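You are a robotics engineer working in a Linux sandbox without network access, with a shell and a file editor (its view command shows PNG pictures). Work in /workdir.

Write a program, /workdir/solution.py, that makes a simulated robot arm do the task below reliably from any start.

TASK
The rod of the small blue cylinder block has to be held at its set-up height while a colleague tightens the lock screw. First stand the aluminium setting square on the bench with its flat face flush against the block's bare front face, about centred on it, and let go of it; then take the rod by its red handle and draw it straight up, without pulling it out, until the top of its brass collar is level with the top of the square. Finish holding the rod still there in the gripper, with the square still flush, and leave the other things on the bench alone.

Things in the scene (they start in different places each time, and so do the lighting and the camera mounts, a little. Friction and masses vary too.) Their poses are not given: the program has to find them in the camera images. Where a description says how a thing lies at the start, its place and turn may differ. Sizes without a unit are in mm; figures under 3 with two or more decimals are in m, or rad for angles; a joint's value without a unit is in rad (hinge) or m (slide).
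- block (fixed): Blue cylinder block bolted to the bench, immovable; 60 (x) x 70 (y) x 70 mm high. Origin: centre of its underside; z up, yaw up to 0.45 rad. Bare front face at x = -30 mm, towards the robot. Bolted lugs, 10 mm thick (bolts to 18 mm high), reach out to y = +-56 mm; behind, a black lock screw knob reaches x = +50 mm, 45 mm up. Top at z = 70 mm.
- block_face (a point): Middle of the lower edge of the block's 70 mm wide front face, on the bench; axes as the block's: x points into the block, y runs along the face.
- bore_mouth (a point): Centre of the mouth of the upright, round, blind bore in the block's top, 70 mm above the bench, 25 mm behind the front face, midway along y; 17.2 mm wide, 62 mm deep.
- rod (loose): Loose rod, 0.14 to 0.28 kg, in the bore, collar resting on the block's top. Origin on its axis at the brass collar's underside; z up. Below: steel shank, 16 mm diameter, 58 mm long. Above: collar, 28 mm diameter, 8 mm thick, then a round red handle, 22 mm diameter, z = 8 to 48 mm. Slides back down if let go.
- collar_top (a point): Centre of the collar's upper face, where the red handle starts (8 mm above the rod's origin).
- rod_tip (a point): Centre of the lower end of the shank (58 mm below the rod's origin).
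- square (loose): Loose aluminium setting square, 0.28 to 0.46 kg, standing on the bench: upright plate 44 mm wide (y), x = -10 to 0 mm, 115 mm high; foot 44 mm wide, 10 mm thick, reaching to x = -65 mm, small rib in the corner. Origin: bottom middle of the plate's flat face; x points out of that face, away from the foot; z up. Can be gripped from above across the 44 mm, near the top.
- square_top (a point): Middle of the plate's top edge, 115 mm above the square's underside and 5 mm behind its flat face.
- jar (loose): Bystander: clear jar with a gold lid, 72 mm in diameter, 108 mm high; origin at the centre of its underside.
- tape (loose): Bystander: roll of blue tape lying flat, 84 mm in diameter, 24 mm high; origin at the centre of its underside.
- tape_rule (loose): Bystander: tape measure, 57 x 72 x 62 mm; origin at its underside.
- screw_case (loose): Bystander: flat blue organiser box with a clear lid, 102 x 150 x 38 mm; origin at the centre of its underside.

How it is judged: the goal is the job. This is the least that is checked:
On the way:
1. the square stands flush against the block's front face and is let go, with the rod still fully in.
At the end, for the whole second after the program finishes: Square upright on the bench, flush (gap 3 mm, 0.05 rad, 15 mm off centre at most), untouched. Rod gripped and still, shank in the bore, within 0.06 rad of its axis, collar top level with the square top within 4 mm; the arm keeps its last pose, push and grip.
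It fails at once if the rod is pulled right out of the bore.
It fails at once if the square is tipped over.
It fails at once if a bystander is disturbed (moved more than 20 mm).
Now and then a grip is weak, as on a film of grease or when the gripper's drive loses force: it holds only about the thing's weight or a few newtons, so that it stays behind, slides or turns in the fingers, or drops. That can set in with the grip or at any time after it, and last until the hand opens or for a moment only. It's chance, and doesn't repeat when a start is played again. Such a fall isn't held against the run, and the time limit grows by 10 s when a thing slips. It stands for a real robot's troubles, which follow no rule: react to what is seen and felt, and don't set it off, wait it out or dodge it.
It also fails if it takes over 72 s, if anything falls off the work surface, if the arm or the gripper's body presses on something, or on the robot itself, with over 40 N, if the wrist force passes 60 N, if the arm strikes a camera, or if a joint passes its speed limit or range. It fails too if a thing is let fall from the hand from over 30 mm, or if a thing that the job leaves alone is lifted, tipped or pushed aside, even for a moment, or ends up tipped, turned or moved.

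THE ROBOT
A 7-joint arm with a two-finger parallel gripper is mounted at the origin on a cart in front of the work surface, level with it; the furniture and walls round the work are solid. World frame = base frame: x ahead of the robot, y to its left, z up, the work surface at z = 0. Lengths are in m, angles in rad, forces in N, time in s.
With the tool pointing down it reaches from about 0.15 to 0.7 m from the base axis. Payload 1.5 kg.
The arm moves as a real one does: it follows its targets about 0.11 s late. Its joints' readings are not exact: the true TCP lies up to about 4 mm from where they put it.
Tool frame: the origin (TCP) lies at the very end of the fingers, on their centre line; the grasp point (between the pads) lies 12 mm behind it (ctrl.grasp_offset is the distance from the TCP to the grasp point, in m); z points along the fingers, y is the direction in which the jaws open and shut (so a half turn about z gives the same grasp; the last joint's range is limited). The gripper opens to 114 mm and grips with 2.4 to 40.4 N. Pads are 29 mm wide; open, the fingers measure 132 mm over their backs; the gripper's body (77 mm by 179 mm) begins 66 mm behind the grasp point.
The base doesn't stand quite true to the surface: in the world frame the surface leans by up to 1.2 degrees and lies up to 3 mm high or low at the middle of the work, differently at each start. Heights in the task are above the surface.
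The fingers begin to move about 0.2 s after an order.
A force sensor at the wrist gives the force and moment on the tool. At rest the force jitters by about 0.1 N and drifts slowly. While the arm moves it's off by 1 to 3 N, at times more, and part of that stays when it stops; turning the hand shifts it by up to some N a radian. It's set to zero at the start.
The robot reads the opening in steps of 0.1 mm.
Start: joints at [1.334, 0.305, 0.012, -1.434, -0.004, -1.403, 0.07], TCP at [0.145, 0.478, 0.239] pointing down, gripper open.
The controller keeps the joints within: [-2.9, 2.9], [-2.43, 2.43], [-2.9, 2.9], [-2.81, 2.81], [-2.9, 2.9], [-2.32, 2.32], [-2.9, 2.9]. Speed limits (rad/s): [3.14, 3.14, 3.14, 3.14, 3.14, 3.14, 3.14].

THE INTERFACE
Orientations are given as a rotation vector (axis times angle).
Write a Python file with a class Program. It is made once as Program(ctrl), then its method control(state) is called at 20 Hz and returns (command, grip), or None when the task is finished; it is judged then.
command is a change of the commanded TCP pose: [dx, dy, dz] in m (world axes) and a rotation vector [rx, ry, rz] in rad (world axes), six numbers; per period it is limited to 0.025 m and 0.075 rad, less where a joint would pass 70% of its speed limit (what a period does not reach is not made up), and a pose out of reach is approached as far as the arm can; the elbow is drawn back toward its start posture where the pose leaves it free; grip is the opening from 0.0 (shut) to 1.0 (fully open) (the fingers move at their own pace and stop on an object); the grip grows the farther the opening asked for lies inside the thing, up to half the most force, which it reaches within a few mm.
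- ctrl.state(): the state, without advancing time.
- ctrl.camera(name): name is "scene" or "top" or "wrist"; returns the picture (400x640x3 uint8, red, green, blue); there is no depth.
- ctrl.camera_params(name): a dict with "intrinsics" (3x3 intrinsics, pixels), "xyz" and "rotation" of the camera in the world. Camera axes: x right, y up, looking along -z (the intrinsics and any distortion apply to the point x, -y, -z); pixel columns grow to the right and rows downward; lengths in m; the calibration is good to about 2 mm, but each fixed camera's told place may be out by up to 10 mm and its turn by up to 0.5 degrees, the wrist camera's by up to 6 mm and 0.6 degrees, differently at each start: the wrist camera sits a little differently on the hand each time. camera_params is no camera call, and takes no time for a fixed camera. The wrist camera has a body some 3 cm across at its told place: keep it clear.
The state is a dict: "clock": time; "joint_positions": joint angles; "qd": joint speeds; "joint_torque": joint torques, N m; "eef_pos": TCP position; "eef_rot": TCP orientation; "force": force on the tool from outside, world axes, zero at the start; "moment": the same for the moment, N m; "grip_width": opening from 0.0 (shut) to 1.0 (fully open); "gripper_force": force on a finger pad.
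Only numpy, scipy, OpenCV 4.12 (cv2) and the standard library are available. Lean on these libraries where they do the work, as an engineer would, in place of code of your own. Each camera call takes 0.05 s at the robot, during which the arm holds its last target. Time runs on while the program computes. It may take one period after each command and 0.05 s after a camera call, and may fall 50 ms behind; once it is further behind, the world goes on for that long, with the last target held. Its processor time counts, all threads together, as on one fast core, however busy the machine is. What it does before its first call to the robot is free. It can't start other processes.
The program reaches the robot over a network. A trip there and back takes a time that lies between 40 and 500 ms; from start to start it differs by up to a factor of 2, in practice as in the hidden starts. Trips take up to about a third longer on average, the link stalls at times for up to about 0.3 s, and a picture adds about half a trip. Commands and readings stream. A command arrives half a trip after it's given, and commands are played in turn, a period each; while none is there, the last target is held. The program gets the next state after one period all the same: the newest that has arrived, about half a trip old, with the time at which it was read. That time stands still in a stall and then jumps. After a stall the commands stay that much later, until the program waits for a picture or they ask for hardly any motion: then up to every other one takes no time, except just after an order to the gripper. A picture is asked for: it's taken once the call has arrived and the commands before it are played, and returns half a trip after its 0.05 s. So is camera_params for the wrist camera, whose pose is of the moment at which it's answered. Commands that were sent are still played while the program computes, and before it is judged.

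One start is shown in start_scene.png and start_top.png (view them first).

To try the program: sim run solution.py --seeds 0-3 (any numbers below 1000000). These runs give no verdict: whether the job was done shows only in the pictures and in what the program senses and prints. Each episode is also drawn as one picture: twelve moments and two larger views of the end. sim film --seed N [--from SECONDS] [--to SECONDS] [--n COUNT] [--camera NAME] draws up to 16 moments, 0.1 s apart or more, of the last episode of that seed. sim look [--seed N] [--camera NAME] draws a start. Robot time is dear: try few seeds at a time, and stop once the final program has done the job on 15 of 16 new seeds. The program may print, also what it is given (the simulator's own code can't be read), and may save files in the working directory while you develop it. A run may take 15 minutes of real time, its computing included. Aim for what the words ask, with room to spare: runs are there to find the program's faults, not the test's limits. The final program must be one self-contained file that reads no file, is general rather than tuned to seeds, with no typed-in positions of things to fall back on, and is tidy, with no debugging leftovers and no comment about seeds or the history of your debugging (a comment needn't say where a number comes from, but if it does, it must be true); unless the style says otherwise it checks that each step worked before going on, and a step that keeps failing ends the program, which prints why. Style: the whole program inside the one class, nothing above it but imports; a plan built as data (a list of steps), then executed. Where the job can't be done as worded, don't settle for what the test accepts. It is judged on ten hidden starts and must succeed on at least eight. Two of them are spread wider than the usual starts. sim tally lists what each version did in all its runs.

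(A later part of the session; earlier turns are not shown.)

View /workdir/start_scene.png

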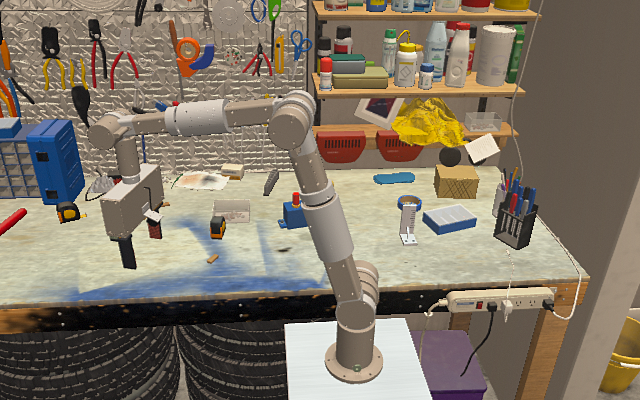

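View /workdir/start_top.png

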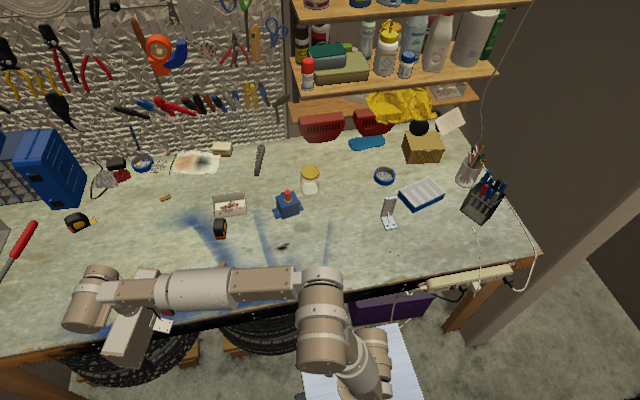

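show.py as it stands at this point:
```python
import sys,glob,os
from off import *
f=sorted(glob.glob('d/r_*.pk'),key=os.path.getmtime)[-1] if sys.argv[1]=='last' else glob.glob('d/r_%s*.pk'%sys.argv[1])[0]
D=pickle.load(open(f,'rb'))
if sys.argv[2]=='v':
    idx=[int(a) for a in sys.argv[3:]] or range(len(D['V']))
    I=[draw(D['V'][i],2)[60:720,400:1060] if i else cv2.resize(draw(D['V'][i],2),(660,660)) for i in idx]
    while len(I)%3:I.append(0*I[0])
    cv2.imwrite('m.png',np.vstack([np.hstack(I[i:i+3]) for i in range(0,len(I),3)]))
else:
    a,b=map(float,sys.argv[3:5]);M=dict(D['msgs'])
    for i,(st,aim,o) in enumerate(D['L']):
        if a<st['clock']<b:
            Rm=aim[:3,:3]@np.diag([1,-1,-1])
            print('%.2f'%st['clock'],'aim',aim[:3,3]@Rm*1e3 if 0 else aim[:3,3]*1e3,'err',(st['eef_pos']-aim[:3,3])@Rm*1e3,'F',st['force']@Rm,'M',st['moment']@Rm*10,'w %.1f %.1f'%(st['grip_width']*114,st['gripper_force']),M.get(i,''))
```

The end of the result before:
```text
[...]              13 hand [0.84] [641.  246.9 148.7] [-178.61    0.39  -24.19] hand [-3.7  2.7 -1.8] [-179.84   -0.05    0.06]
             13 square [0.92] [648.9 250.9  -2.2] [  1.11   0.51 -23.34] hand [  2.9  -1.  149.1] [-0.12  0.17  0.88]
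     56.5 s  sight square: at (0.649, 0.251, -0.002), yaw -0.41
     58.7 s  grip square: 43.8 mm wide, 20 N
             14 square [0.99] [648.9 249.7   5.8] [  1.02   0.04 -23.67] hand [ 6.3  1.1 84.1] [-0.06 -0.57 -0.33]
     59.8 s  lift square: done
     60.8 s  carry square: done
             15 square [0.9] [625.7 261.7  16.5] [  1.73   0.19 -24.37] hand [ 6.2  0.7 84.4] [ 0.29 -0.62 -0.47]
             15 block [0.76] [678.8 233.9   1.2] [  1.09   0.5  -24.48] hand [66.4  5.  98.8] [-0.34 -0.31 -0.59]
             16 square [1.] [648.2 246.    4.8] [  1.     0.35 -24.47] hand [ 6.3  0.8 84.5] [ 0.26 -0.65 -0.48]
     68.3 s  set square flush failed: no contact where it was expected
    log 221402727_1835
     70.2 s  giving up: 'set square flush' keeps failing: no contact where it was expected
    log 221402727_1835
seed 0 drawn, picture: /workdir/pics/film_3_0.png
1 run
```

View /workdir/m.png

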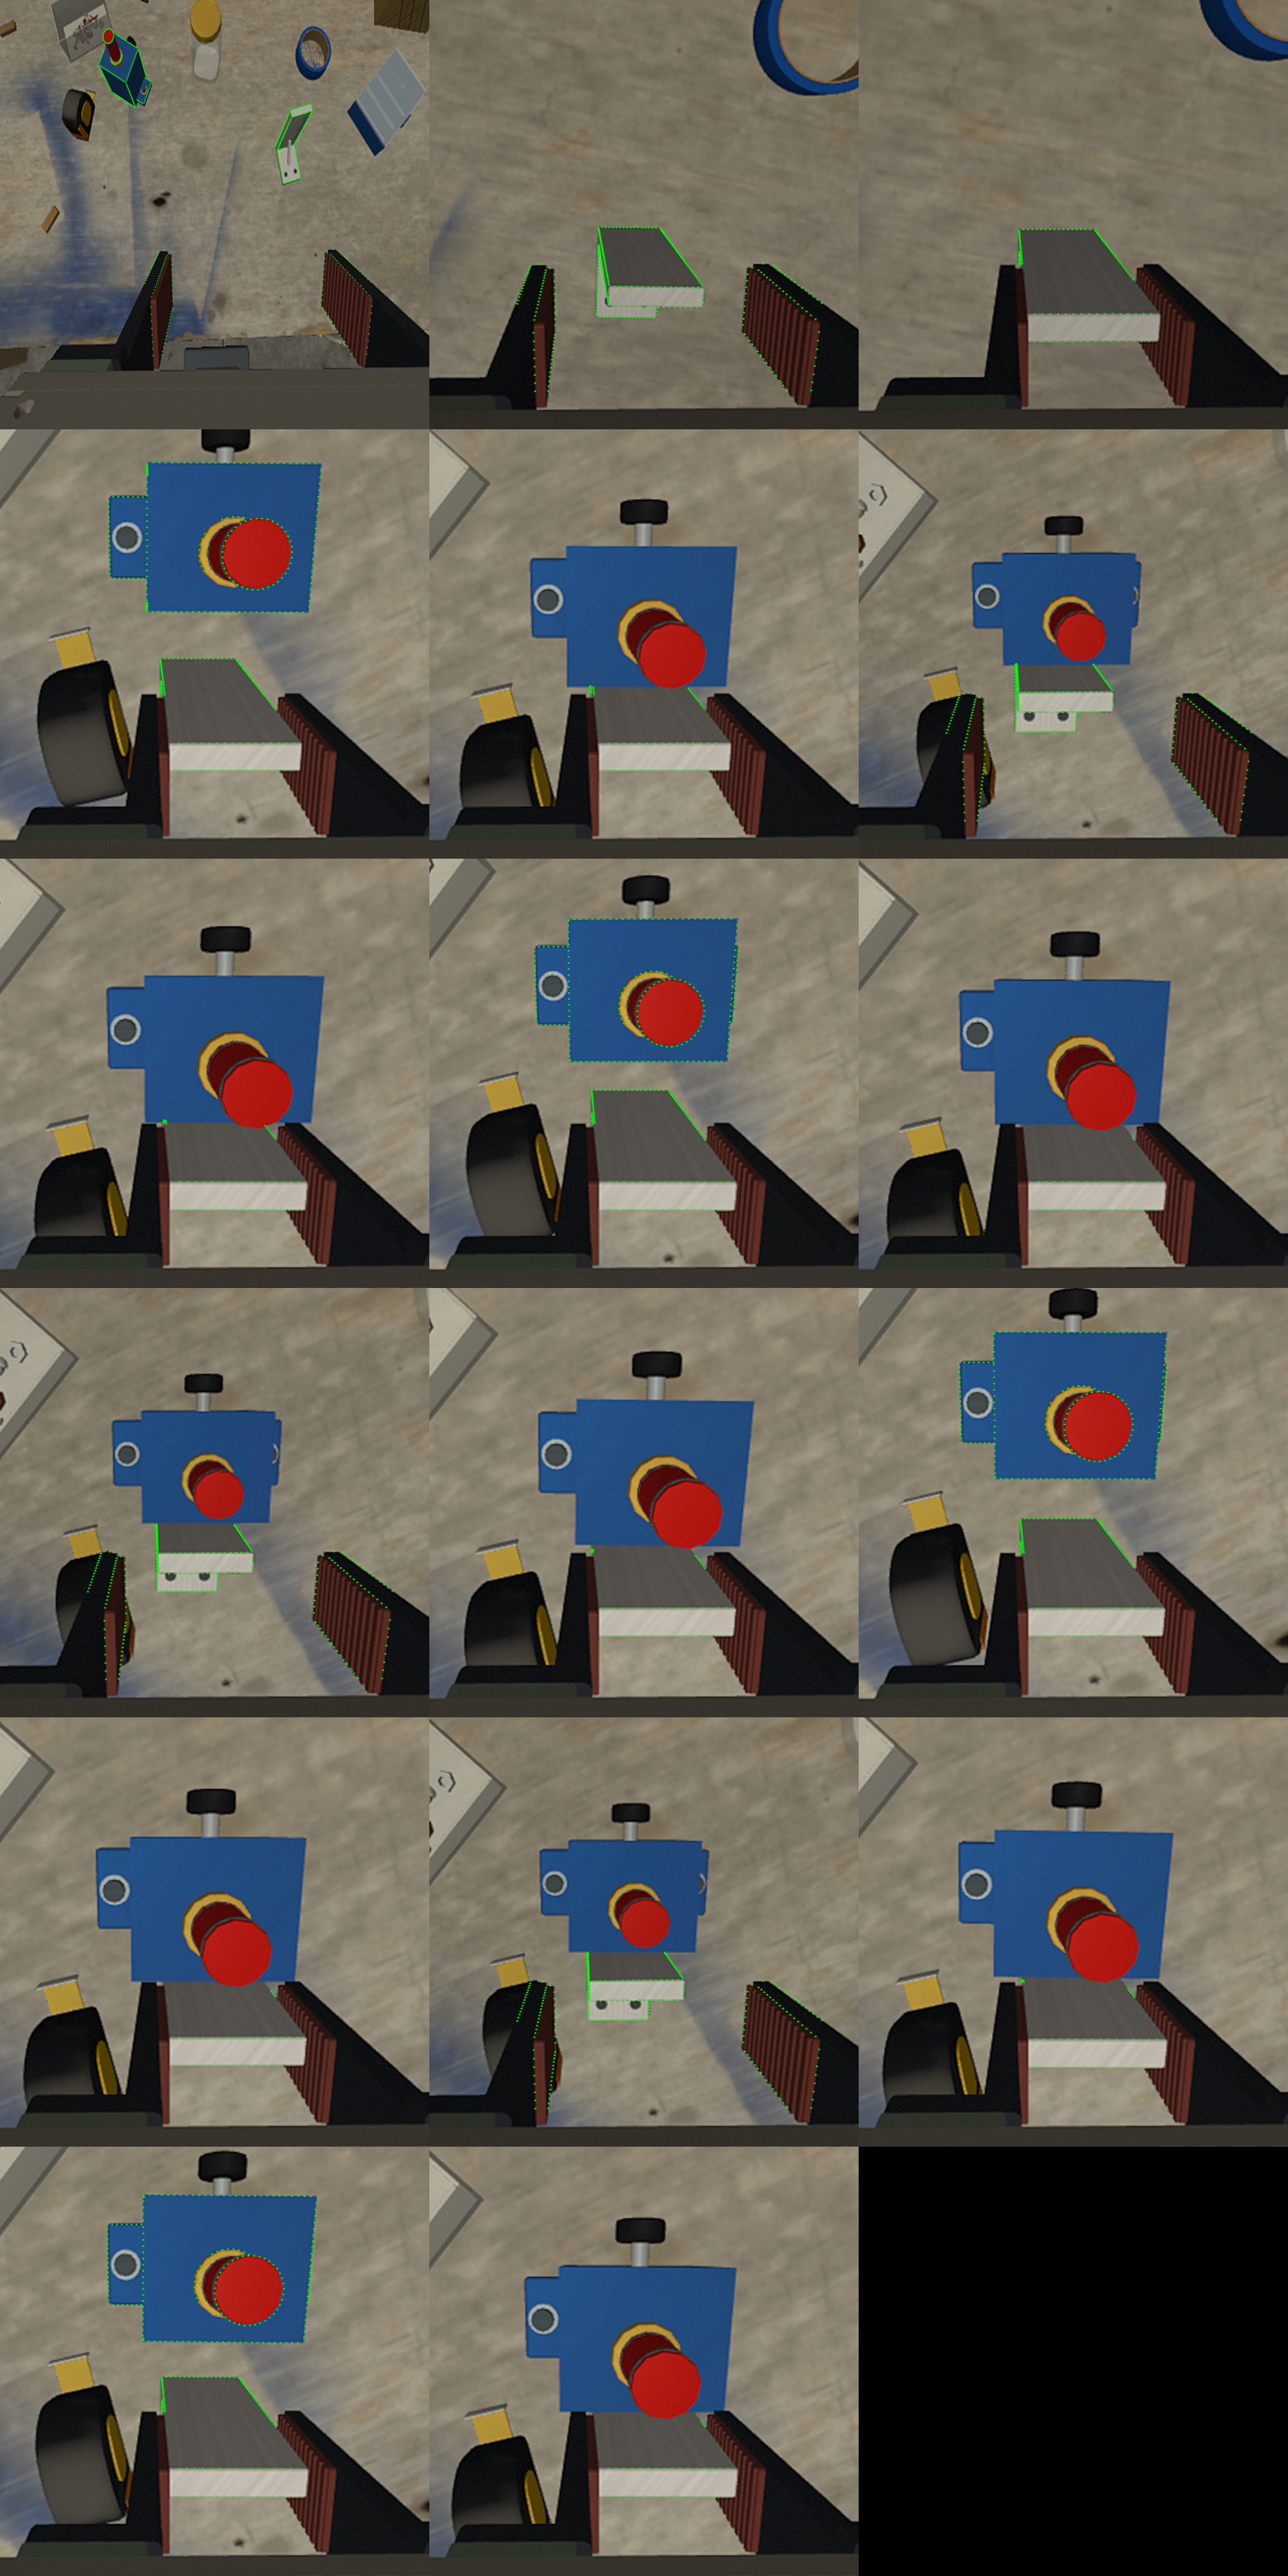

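```bash
cd /workdir; python3 show.py last l 6 10 | awk 'NR%2'; echo; python3 show.py last l 10 25 | awk 'NR%2'
```

```text
6.26 aim [ 569.86 -151.72  135.68] err [ 0.4  -0.05  6.42] F [ 0.78 -1.15 -0.08] M [-0.6  -0.37 -0.13] w 74.1 0.0 
6.36 aim [ 568.66 -152.97  128.48] err [ 1.45  1.04 13.55] F [ 1.02 -1.06 -0.16] M [-0.49 -0.37 -0.23] w 74.1 0.0 
6.46 aim [ 566.89 -154.81  117.87] err [ 3.23  2.65 23.99] F [ 1.1  -1.15 -0.11] M [-0.61 -0.5  -0.16] w 74.1 0.0 
6.56 aim [ 564.86 -156.92  105.69] err [ 5.07  4.24 34.29] F [ 0.13 -1.55  0.26] M [-0.55 -0.46 -0.16] w 74.1 0.0 
6.63 aim [ 562.92 -158.94   94.04] err [ 6.78  5.42 42.11] F [ 0.88 -1.04  0.25] M [-0.49 -0.45 -0.11] w 74.1 0.0 
6.76 aim [ 561.4  -160.52   84.93] err [ 6.6   5.24 41.75] F [ 0.89 -1.31  0.45] M [-0.49 -0.32 -0.08] w 74.1 0.0 
6.83 aim [ 560.57 -161.38   79.95] err [ 5.96  4.64 39.8 ] F [ 1.3  -1.6   0.75] M [-0.47 -0.31 -0.16] w 74.1 0.0 
6.96 aim [ 560.47 -161.5    79.31] err [ 3.26  2.48 26.38] F [ 0.48 -1.32  0.55] M [-0.51 -0.24 -0.08] w 74.1 0.0 
7.04 aim [ 560.47 -161.5    79.31] err [ 1.26  1.29 16.85] F [ 0.82 -1.64  0.18] M [-0.58 -0.25 -0.18] w 74.1 0.0 
7.16 aim [ 559.36 -162.15   82.26] err [0.48 0.41 4.49] F [ 1.31 -0.4   0.71] M [-0.66 -0.25 -0.11] w 74.1 0.0 
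7.46 aim [ 559.36 -162.15   82.26] err [-0.17  0.13 -0.99] F [ 0.93 -0.96 -0.  ] M [-0.57 -0.36 -0.18] w 74.1 0.0 
7.56 aim [ 559.36 -162.15   82.26] err [-0.19  0.12 -1.19] F [ 1.13 -1.18 -0.01] M [-0.52 -0.43 -0.13] w 74.1 0.0 
7.67 aim [ 559.36 -162.15   82.26] err [-0.21  0.2  -1.64] F [ 1.08 -1.15 -0.41] M [-0.68 -0.5  -0.06] w 74.1 0.0 
7.76 aim [ 559.36 -162.15   82.26] err [-0.25  0.25 -1.45] F [ 1.11 -0.98  0.07] M [-0.68 -0.49 -0.19] w 73.5 0.0 
7.87 aim [ 559.36 -162.15   82.26] err [-0.13  0.1  -0.65] F [ 1.21 -1.12  0.18] M [-0.63 -0.38 -0.11] w 64.5 0.0 
7.96 aim [ 559.36 -162.15   82.26] err [-0.04  0.03 -0.09] F [ 1.08 -1.06 -0.02] M [-0.67 -0.49 -0.09] w 54.4 0.0 
8.07 aim [ 559.36 -162.15   82.26] err [0.05 0.41 0.26] F [ 1.15 -0.58 -0.3 ] M [-0.14 -0.75 -0.23] w 43.8 20.2 
8.17 aim [ 559.36 -162.15   82.26] err [0.05 0.44 0.26] F [ 1.16 -0.78 -0.6 ] M [-0.42 -0.68 -0.16] w 43.8 20.2 
8.26 aim [ 559.36 -162.15   82.26] err [0.05 0.45 0.26] F [ 1.37 -0.81 -0.81] M [-0.29 -0.62 -0.17] w 43.8 20.2 
8.37 aim [ 559.36 -162.18   84.14] err [ 0.04  0.45 -1.61] F [ 1.25 -0.79 -1.13] M [-0.03 -0.77 -0.19] w 43.8 20.2 
8.45 aim [ 559.35 -162.26   88.37] err [ 0.02  0.45 -5.84] F [ 1.3  -0.64 -1.16] M [ 0.09 -0.67 -0.16] w 43.8 20.2 
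8.53 aim [ 559.35 -162.32   91.76] err [ 0.01  0.45 -9.23] F [ 1.29 -0.58 -1.42] M [ 0.34 -0.64 -0.22] w 43.8 20.2 
8.65 aim [ 559.35 -162.33   92.25] err [-0.14  0.2  -9.65] F [ 0.93 -1.59 -4.17] M [-0.56 -0.48 -0.15] w 43.8 20.2 
8.76 aim [ 559.35 -162.33   92.25] err [-1.45  0.45 -7.83] F [ 1.93 -1.06 -4.02] M [-0.81 -0.84 -0.14] w 43.8 20.2 
8.87 aim [ 559.3  -162.43   92.05] err [-3.16  1.27 -4.11] F [ 0.39 -0.98 -4.47] M [-0.53 -0.42 -0.16] w 43.8 20.2 lift square: done
9.45 aim [ 559.31 -162.23   92.06] err [ 0.07 -0.06  0.62] F [ 0.87 -1.13 -3.9 ] M [-0.56 -0.53 -0.06] w 43.8 20.2 
9.59 aim [ 559.42 -160.64   92.09] err [-0.29 -1.61  0.69] F [ 0.98 -1.2  -3.88] M [-0.58 -0.62 -0.1 ] w 43.8 20.2 
9.71 aim [ 559.63 -157.48   92.15] err [-1.07 -4.67  0.75] F [ 0.76 -1.16 -4.09] M [-0.6  -0.47 -0.07] w 43.8 20.2 
9.81 aim [ 559.94 -152.76   92.24] err [-1.86 -9.34  1.11] F [ 0.84 -1.34 -3.93] M [-0.71 -0.64 -0.06] w 43.8 20.2 
9.88 aim [ 560.36 -146.52   92.37] err [ -2.95 -15.26   1.47] F [ 0.64 -1.49 -4.  ] M [-0.91 -0.5  -0.15] w 43.8 20.2 

10.01 aim [ 560.87 -138.81   92.52] err [ -3.03 -21.07   2.37] F [ 0.71 -0.8  -4.29] M [-0.42 -0.7  -0.01] w 43.8 20.2 
10.11 aim [ 561.47 -129.67   92.69] err [ -4.52 -27.27   2.3 ] F [ 1.17 -1.57 -3.89] M [-0.64 -0.56 -0.08] w 43.8 20.2 
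10.21 aim [ 562.17 -119.18   92.9 ] err [ -6.26 -32.98   1.61] F [ 0.35 -0.92 -4.13] M [-0.87 -0.49 -0.14] w 43.8 20.2 
10.31 aim [ 562.95 -107.42   93.13] err [ -7.26 -38.44   1.31] F [ 0.59 -2.6  -3.77] M [-1.97 -0.04 -0.12] w 43.8 20.2 
10.40 aim [563.81 -94.46  93.38] err [ -6.99 -42.14   1.02] F [ 0.6  -0.76 -3.64] M [-0.62 -0.72 -0.2 ] w 43.8 20.2 
10.49 aim [564.74 -80.4   93.66] err [ -6.61 -46.04   0.88] F [ 1.35 -2.03 -3.83] M [-0.77 -0.56 -0.08] w 43.8 20.2 
10.58 aim [565.74 -65.34  93.95] err [ -5.92 -50.03   0.83] F [ 0.93 -1.62 -3.18] M [-0.74 -0.7  -0.07] w 43.8 20.2 
10.71 aim [566.79 -49.4   94.26] err [ -4.55 -49.36   0.81] F [ 1.55 -1.67 -2.94] M [-0.12 -0.83 -0.09] w 43.8 20.2 
10.79 aim [567.9  -32.67  94.59] err [ -3.96 -55.33   0.81] F [-0.49 -2.72 -3.39] M [-0.85 -0.7  -0.1 ] w 43.8 20.2 
10.91 aim [569.06 -15.3   94.93] err [ -2.71 -56.06   0.82] F [ 2.24 -2.14 -4.06] M [-0.7  -0.79 -0.1 ] w 43.8 20.2 
11.01 aim [570.24   2.61  95.28] err [ -1.43 -58.49   0.81] F [ 1.27 -1.66 -3.81] M [-0.79 -0.75 -0.21] w 43.8 20.2 
11.11 aim [571.46  20.92  95.64] err [ -0.   -60.53   0.79] F [ 1.48 -2.4  -4.44] M [-0.73 -0.78 -0.12] w 43.8 20.2 
11.19 aim [572.69  39.5   96.  ] err [  1.65 -64.95   0.7 ] F [ 0.3  -0.7  -4.48] M [-0.74 -1.07 -0.12] w 43.8 20.2 
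11.31 aim [573.93  58.21  96.37] err [  2.42 -63.18   0.25] F [ 1.35 -2.36 -3.34] M [-0.6  -1.   -0.14] w 43.8 20.2 
11.41 aim [575.17  76.92  96.73] err [  2.26 -64.07   0.02] F [ 2.01 -2.58 -5.68] M [-0.75 -0.5  -0.13] w 43.8 20.2 
11.50 aim [576.4   95.5   97.09] err [  3.18 -65.94   1.34] F [ 1.32 -1.77 -6.3 ] M [-0.76 -0.53 -0.14] w 43.8 20.2 
11.61 aim [577.62 113.8   97.45] err [  5.37 -63.89   2.89] F [ 0.87 -2.03 -3.53] M [-0.71 -0.76 -0.16] w 43.8 20.2 
11.69 aim [578.8  131.71  97.8 ] err [  8.06 -65.74   3.17] F [ 1.91 -2.49 -2.72] M [-0.47 -1.55 -0.18] w 43.8 20.2 
11.78 aim [579.96 149.09  98.14] err [  9.25 -65.92   3.21] F [ 1.93 -2.31 -3.54] M [-0.67 -0.7  -0.16] w 43.8 20.2 
11.91 aim [581.06 165.81  98.47] err [  9.57 -59.43   3.28] F [ 2.65 -1.12 -3.13] M [-0.51 -0.97 -0.09] w 43.8 20.2 
12.01 aim [582.12 181.76  98.78] err [ 10.32 -57.1    3.29] F [ 1.64 -1.85 -4.78] M [-0.58 -1.02 -0.22] w 43.8 20.2 
12.11 aim [583.12 196.82  99.08] err [ 10.83 -54.36   3.31] F [ 1.94 -1.42 -4.  ] M [-0.43 -0.99 -0.25] w 43.8 20.2 
12.20 aim [584.05 210.88  99.35] err [ 11.41 -52.58   3.32] F [ 2.16 -1.94 -2.89] M [-0.49 -0.95 -0.08] w 43.8 20.2 
12.31 aim [584.91 223.83  99.6 ] err [ 10.96 -47.74   3.36] F [ 2.08 -1.17 -3.91] M [-0.42 -1.02 -0.17] w 43.8 20.2 
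12.41 aim [585.69 235.6   99.83] err [ 10.57 -43.94   3.39] F [ 0.67 -0.62 -4.15] M [-0.51 -0.92 -0.23] w 43.8 20.2 
12.49 aim [586.39 246.09 100.04] err [ 10.62 -42.11   3.4 ] F [ 0.61 -0.07 -4.09] M [-0.39 -1.02 -0.18] w 43.8 20.2 
12.61 aim [586.99 255.22 100.22] err [  8.92 -35.52   3.45] F [ 0.76 -0.11 -3.74] M [-0.46 -0.97 -0.2 ] w 43.8 20.2 
12.68 aim [587.5  262.94 100.37] err [  8.69 -33.8    3.46] F [ 1.58 -1.82 -4.06] M [-0.49 -1.01 -0.2 ] w 43.8 20.2 
12.79 aim [587.92 269.17 100.49] err [  6.85 -27.9    3.51] F [ 0.94 -0.93 -3.99] M [-0.4  -0.98 -0.17] w 43.8 20.2 
12.90 aim [588.23 273.89 100.58] err [  4.92 -22.02   3.53] F [ 1.38 -1.27 -4.21] M [-0.54 -0.68 -0.23] w 43.8 20.2 
12.99 aim [588.44 277.06 100.64] err [  4.28 -17.4    3.02] F [ 2.1  -1.69 -3.83] M [-0.2  -1.04 -0.24] w 43.8 20.2 
13.10 aim [588.55 278.65 100.67] err [  3.2  -12.01   2.08] F [ 1.81 -0.48 -4.1 ] M [-0.33 -0.98 -0.18] w 43.8 20.2 
13.19 aim [588.56 278.85 100.68] err [ 2.09 -7.5   1.42] F [ 1.71 -0.88 -3.65] M [-0.34 -1.08 -0.21] w 43.8 20.2 
13.28 aim [588.56 278.85 100.68] err [ 1.14 -3.95  1.01] F [ 1.68 -1.29 -4.45] M [-0.41 -1.09 -0.29] w 43.8 20.2 
13.41 aim [588.15 279.98 101.29] err [ 1.17 -1.85  0.18] F [ 1.81 -1.05 -3.95] M [-0.42 -1.01 -0.24] w 43.8 20.2 
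13.76 aim [588.71 279.71 101.27] err [-0.4  -0.   -0.03] F [ 1.86 -1.41 -3.89] M [-0.72 -0.99 -0.17] w 43.8 20.2 
13.86 aim [592.94 277.67 101.15] err [-4.77 -0.09  0.06] F [ 1.71 -1.39 -3.91] M [-0.57 -1.1  -0.12] w 43.8 20.2 
13.94 aim [600.06 274.23 100.95] err [-12.51   0.07   0.17] F [ 1.62 -1.36 -3.9 ] M [-0.7  -1.06 -0.12] w 43.8 20.2 
14.06 aim [607.81 270.49 100.72] err [-20.74   0.19   0.3 ] F [ 1.31 -0.88 -4.08] M [-0.51 -0.8  -0.22] w 43.8 20.2 
14.15 aim [613.72 267.63 100.55] err [-25.23  -0.58   1.06] F [ 0.8  -0.48 -3.85] M [-0.33 -0.43 -0.21] w 43.8 20.2 
14.25 aim [615.93 266.56 100.49] err [-20.71  -0.69   1.03] F [ 1.74 -1.31 -4.17] M [-0.41 -0.77 -0.2 ] w 43.8 20.2 
14.35 aim [615.93 266.56 100.49] err [-10.46   0.33   0.84] F [ 2.15 -0.91 -4.11] M [-0.29 -1.45 -0.23] w 43.8 20.2 
14.46 aim [615.93 266.56 100.49] err [-2.43 -1.06  0.49] F [ 1.82 -1.51 -4.  ] M [-0.99 -0.96 -0.2 ] w 43.8 20.2 
15.12 aim [618.56 262.39 100.44] err [-3.64  2.67 -0.02] F [ 1.78 -1.04 -3.87] M [-0.26 -1.14 -0.24] w 43.8 20.2 
15.21 aim [621.47 260.77  99.91] err [-7.87  3.69  0.52] F [ 1.45 -1.36 -3.6 ] M [-0.57 -0.99 -0.11] w 43.8 20.2 
15.32 aim [625.83 258.34  99.12] err [-12.21   3.54   1.36] F [ 1.85 -1.52 -3.9 ] M [-0.88 -1.4  -0.16] w 43.8 20.2 
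15.43 aim [630.96 255.48  98.19] err [-17.65   3.84   2.55] F [ 1.64 -1.06 -3.61] M [-0.61 -0.77 -0.1 ] w 43.8 20.2 
15.53 aim [636.1  252.62  97.26] err [-20.72   3.66   3.3 ] F [ 1.29 -1.45 -3.84] M [-0.72 -0.66 -0.17] w 43.8 20.2 
15.62 aim [640.46 250.19  96.47] err [-21.14   3.6    3.36] F [ 2.45 -0.82 -3.67] M [-0.61 -0.99 -0.21] w 43.8 20.2 
15.71 aim [643.37 248.57  95.94] err [-20.27   3.74   3.12] F [ 2.03 -0.87 -3.25] M [-0.26 -0.69 -0.19] w 43.8 20.2 
15.82 aim [644.39 248.    95.76] err [-14.41   3.27   2.08] F [ 1.88 -1.15 -3.85] M [-0.65 -0.98 -0.21] w 43.8 20.2 
15.93 aim [644.39 248.    95.76] err [-8.16  2.48  1.11] F [ 2.11 -0.91 -4.41] M [-0.61 -1.1  -0.2 ] w 43.8 20.2 
16.01 aim [644.39 248.    95.76] err [-4.68  1.94  0.4 ] F [ 1.64 -1.2  -3.47] M [-0.46 -1.33 -0.17] w 43.8 20.2 
16.63 aim [643.52 250.14  95.81] err [-0.54  0.7  -0.07] F [ 1.81 -1.01 -3.92] M [-0.25 -0.94 -0.18] w 43.8 20.2 
16.72 aim [643.8  250.02  95.81] err [-0.84  0.59 -0.06] F [ 1.57 -0.94 -3.86] M [-0.4  -0.95 -0.28] w 43.8 20.2 
16.84 aim [644.07 249.89  95.81] err [-1.09  0.56 -0.05] F [ 1.89 -1.07 -3.92] M [-0.51 -1.05 -0.2 ] w 43.8 20.2 
16.93 aim [644.34 249.77  95.81] err [-1.2   0.39 -0.06] F [ 2.04 -1.29 -3.92] M [-0.6  -1.   -0.33] w 43.8 20.2 
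17.04 aim [644.62 249.64  95.8 ] err [-1.37  0.32 -0.1 ] F [ 1.8  -1.33 -3.77] M [-0.43 -0.98 -0.22] w 43.8 20.2 
17.14 aim [644.89 249.52  95.8 ] err [-1.57  0.16 -0.14] F [ 1.81 -0.99 -3.82] M [-0.47 -1.04 -0.23] w 43.8 20.2 
17.24 aim [645.16 249.4   95.8 ] err [-1.55  0.17  0.12] F [ 1.84 -1.29 -3.81] M [-0.53 -1.01 -0.2 ] w 43.8 20.2 
17.33 aim [645.44 249.27  95.8 ] err [-1.45  0.28  0.46] F [ 1.79 -1.21 -4.  ] M [-0.47 -0.89 -0.23] w 43.8 20.2 
17.44 aim [645.71 249.15  95.8 ] err [-1.39  0.35  0.45] F [ 1.81 -1.34 -4.13] M [-0.49 -0.9  -0.32] w 43.8 20.2 
17.54 aim [645.98 249.02  95.79] err [-1.6   0.34  0.19] F [ 1.65 -1.27 -4.06] M [-0.55 -0.57 -0.21] w 43.8 20.2 
17.64 aim [646.25 248.9   95.79] err [-1.8   0.37  0.05] F [ 1.56 -1.21 -4.1 ] M [-0.58 -0.35 -0.27] w 43.8 20.2 
17.74 aim [646.53 248.77  95.79] err [-2.03  0.31 -0.01] F [ 1.27 -1.36 -4.04] M [-0.3  -0.03 -0.34] w 43.8 20.2 
17.84 aim [646.8  248.65  95.79] err [-2.27  0.01 -0.04] F [ 1.33 -1.05 -3.98] M [-0.14  0.03 -0.3 ] w 43.8 20.2 
17.92 aim [647.07 248.53  95.79] err [-2.56 -0.41 -0.03] F [ 1.3  -0.9  -4.07] M [-0.16 -0.01 -0.2 ] w 43.8 20.2 
18.04 aim [647.35 248.4   95.79] err [-2.8  -0.64 -0.09] F [ 0.71 -1.5  -3.76] M [-0.95  1.35 -0.37] w 43.8 20.2 
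18.13 aim [647.62 248.28  95.78] err [-3.05 -0.19 -0.27] F [ 0.11 -1.52 -3.82] M [-0.94  2.27 -0.53] w 43.8 20.2 
18.24 aim [647.3  248.42  95.79] err [-2.65  0.14 -0.38] F [-0.42 -1.83 -3.95] M [-1.3   3.81 -0.6 ] w 43.8 20.2 
18.33 aim [647.3  248.42  95.79] err [-2.59  0.35 -0.45] F [-0.81 -1.77 -3.62] M [-1.56  5.03 -0.62] w 43.8 20.2 
18.38 aim [647.3  248.42  95.79] err [-2.57  0.44 -0.47] F [-1.2  -1.71 -3.54] M [-1.7   5.81 -0.75] w 43.8 20.2 
18.76 aim [646.91 248.6   95.79] err [-1.98  1.02 -0.61] F [-3.51 -2.2  -3.41] M [-2.64 10.87 -1.18] w 43.8 20.2 
18.87 aim [646.91 248.6   95.79] err [-1.98  1.02 -0.61] F [-3.49 -2.2  -3.36] M [-2.73 10.91 -1.14] w 43.8 20.2 
18.94 aim [646.51 248.78  95.79] err [-1.53  1.02 -0.61] F [-3.44 -2.3  -3.3 ] M [-2.8  10.94 -1.06] w 43.8 20.2 
19.27 aim [646.51 248.78  95.79] err [-1.54  1.5  -0.68] F [-3.48 -2.18 -3.75] M [-2.63 10.96 -1.07] w 43.8 20.2 
19.38 aim [646.51 248.78  95.79] err [-1.54  1.49 -0.68] F [-3.53 -2.2  -3.75] M [-2.59 10.93 -1.02] w 43.8 20.2 
19.68 aim [646.12 248.96  95.79] err [-1.12  1.92 -0.72] F [-3.37 -2.17 -3.85] M [-2.78 10.77 -1.18] w 43.8 20.2 
19.77 aim [646.12 248.96  95.79] err [-1.12  1.96 -0.72] F [-3.3  -2.11 -3.76] M [-2.67 10.77 -1.1 ] w 43.8 20.2 
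19.88 aim [646.12 248.96  95.79] err [-1.12  2.   -0.72] F [-3.43 -2.22 -3.77] M [-2.72 10.84 -0.99] w 43.8 20.2 
20.18 aim [646.12 248.96  95.64] err [-1.12  2.41 -0.59] F [-3.32 -1.97 -3.55] M [-2.5  10.83 -1.04] w 43.8 20.2 
20.27 aim [646.12 248.97  95.34] err [-1.11  2.4  -0.29] F [-3.44 -1.95 -3.6 ] M [-2.6  10.83 -1.04] w 43.8 20.2 
20.37 aim [646.12 248.97  95.04] err [-1.11  2.4   0.01] F [-3.46 -2.07 -3.47] M [-2.73 10.83 -1.03] w 43.8 20.2 
20.47 aim [646.12 248.98  94.74] err [-1.11  2.4   0.31] F [-3.53 -2.15 -3.44] M [-2.78 11.14 -1.05] w 43.8 20.2 
20.56 aim [646.12 248.98  94.44] err [-1.11  2.59  0.51] F [-3.51 -1.87 -3.3 ] M [-2.4  11.15 -1.01] w 43.8 20.2 
20.67 aim [646.12 248.99  94.14] err [-1.12  2.8   0.66] F [-3.44 -1.75 -3.19] M [-2.25 11.05 -1.06] w 43.8 20.2 
20.77 aim [646.12 248.99  93.84] err [-1.12  2.99  0.77] F [-3.57 -1.84 -2.98] M [-1.93 11.09 -1.02] w 43.8 20.2 
20.87 aim [646.12 249.    93.54] err [-1.13  3.12  0.91] F [-3.47 -1.63 -2.99] M [-1.85 11.05 -1.17] w 43.8 20.2 
20.98 aim [646.12 249.    93.24] err [-1.13  3.25  1.02] F [-3.35 -1.64 -3.04] M [-1.76 11.01 -1.08] w 43.8 20.2 
21.07 aim [646.12 249.01  92.94] err [-1.14  3.35  1.15] F [-3.44 -1.58 -2.89] M [-1.65 10.96 -1.13] w 43.8 20.2 
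21.18 aim [646.12 249.02  92.64] err [-1.14  3.45  1.25] F [-3.5  -1.58 -2.8 ] M [-1.6  10.96 -1.13] w 43.8 20.2 
21.25 aim [646.12 249.02  92.34] err [-1.15  3.51  1.41] F [-3.38 -1.41 -2.8 ] M [-1.45 11.07 -1.07] w 43.8 20.2 
21.38 aim [646.12 249.03  92.04] err [-1.15  3.61  1.49] F [-3.62 -1.43 -2.65] M [-1.37 10.97 -1.1 ] w 43.8 20.2 
21.48 aim [646.12 249.03  91.74] err [-1.16  3.67  1.61] F [-3.58 -1.35 -2.71] M [-1.29 10.98 -1.04] w 43.8 20.2 
21.54 aim [646.12 249.04  91.44] err [-1.16  3.71  1.79] F [-3.68 -1.33 -2.71] M [-1.18 10.94 -1.05] w 43.8 20.2 
21.67 aim [646.12 249.04  91.14] err [-1.17  3.78  1.85] F [-3.56 -1.16 -2.92] M [-1.18 10.88 -1.1 ] w 43.8 20.2 
21.76 aim [646.12 249.05  90.84] err [-1.17  3.83  1.98] F [-3.59 -1.12 -2.74] M [-1.12 10.93 -1.11] w 43.8 20.2 
21.87 aim [646.12 249.05  90.54] err [-1.17  3.88  2.09] F [-3.46 -1.15 -2.63] M [-1.18 11.   -1.01] w 43.8 20.2 
21.97 aim [646.12 249.06  90.24] err [-1.18  3.92  2.21] F [-3.6  -1.17 -2.7 ] M [-1.09 10.96 -1.03] w 43.8 20.2 
22.07 aim [646.12 249.06  89.94] err [-1.18  3.96  2.33] F [-3.46 -1.16 -2.59] M [-1.03 10.96 -1.08] w 43.8 20.2 
22.15 aim [646.12 249.07  89.64] err [-1.18  4.    2.47] F [-3.65 -1.17 -2.88] M [-1.01 10.96 -1.06] w 43.8 20.2 
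22.15 aim [646.12 249.07  89.34] err [-1.18  3.99  2.77] F [-3.65 -1.17 -2.88] M [-1.01 10.96 -1.06] w 43.8 20.2 
22.38 aim [646.12 249.08  89.04] err [-1.19  4.07  2.7 ] F [-3.57 -1.02 -2.77] M [-0.96 11.01 -1.03] w 43.8 20.2 
22.48 aim [646.12 249.08  88.74] err [-1.19  4.07  2.97] F [-3.5  -1.1  -2.77] M [-0.92 10.94 -1.  ] w 43.8 20.2 
22.56 aim [646.12 249.09  88.44] err [-1.19  4.08  3.21] F [-3.58 -1.2  -2.71] M [-1.1  10.96 -1.  ] w 43.8 20.2 
22.66 aim [646.12 249.09  88.14] err [-1.19  4.11  3.35] F [-3.68 -1.19 -2.72] M [-0.99 11.02 -1.1 ] w 43.8 20.2 
22.77 aim [646.12 249.1   87.84] err [-1.2   4.14  3.44] F [-3.58 -1.24 -2.85] M [-1.01 11.04 -1.16] w 43.8 20.2 
22.85 aim [646.12 249.1   87.54] err [-1.2   4.16  3.61] F [-3.54 -0.98 -2.84] M [-1.01 11.03 -1.03] w 43.8 20.2 
22.98 aim [646.12 249.11  87.24] err [-1.2   4.2   3.68] F [-3.75 -1.11 -2.8 ] M [-0.85 11.13 -1.03] w 43.8 20.2 
23.07 aim [646.12 249.11  86.94] err [-1.21  4.22  3.81] F [-3.63 -1.29 -2.57] M [-0.97 11.15 -1.15] w 43.8 20.2 
23.18 aim [646.12 249.12  86.65] err [-1.21  4.25  3.93] F [-3.81 -1.2  -2.76] M [-0.94 11.12 -1.12] w 43.8 20.2 
23.26 aim [646.12 249.12  86.65] err [-1.21  4.27  3.78] F [-3.71 -1.23 -2.66] M [-0.98 11.07 -1.  ] w 43.8 20.2 
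23.38 aim [646.12 249.12  86.65] err [-1.22  4.31  3.58] F [-3.71 -1.11 -2.75] M [-0.95 11.19 -1.03] w 43.8 20.2 
23.47 aim [646.12 249.12  86.65] err [-1.22  4.33  3.42] F [-3.68 -1.31 -2.74] M [-0.91 11.2  -1.19] w 43.8 20.2 
23.56 aim [646.12 249.12  86.65] err [-1.22  4.36  3.26] F [-3.6  -1.1  -2.69] M [-0.96 11.13 -1.05] w 43.8 20.2 
23.68 aim [646.12 249.12  86.65] err [-1.23  4.39  3.07] F [-3.86 -1.36 -2.7 ] M [-0.93 11.24 -0.97] w 43.8 20.2 
23.77 aim [646.12 249.12  86.65] err [-1.23  4.4   3.03] F [-3.73 -1.23 -2.67] M [-0.94 11.22 -1.08] w 43.8 20.2 
23.88 aim [646.12 249.12  86.65] err [6.99 4.82 4.59] F [3.3  0.98 1.64] M [ 1.59 -1.79 -0.25] w 49.1 0.0 
23.96 aim [646.12 249.12  86.65] err [ 6.75 -1.37  3.7 ] F [ 2.03 -1.99 -0.01] M [-1.4  -0.01 -0.16] w 57.7 0.0 
24.04 aim [653.87 245.85  92.96] err [-0.39  0.04 -2.96] F [ 2.21 -0.12 -0.21] M [ 0.28 -1.54 -0.27] w 62.9 0.0 
24.06 aim [653.86 245.72 100.78] err [ -1.25  -0.28 -10.93] F [ 1.71 -0.8  -0.81] M [-0.49 -0.99 -0.24] w 63.2 0.0 
24.06 aim [653.85 245.53 112.08] err [ -1.46  -0.25 -22.23] F [ 1.71 -0.8  -0.81] M [-0.49 -0.99 -0.24] w 63.2 0.0 
24.34 aim [653.84 245.32 124.62] err [ -7.15  -0.05 -36.51] F [ 1.98 -1.58  0.74] M [-0.63 -0.82 -0.24] w 64.0 0.0 
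24.47 aim [653.83 245.13 135.92] err [ -8.54  -0.32 -48.43] F [ 1.82 -1.4   0.17] M [-0.49 -0.74 -0.15] w 64.0 0.0 
24.57 aim [653.82 245.   143.73] err [ -9.71  -1.17 -56.15] F [ 2.31 -1.1   0.04] M [-0.47 -0.96 -0.2 ] w 64.0 0.0 
24.68 aim [653.82 244.95 146.52] err [-12.35  -3.37 -55.51] F [ 0.86 -1.66 -0.21] M [-1.   -0.39 -0.17] w 64.0 0.0 
24.77 aim [653.82 244.95 146.52] err [-10.94  -0.54 -45.37] F [ 1.19 -2.04 -0.43] M [-0.5  -0.68 -0.17] w 64.0 0.0 
24.87 aim [653.82 244.95 146.52] err [-10.49   0.24 -31.94] F [ 1.34 -1.15 -0.17] M [-0.66 -0.61 -0.22] w 64.0 0.0
```

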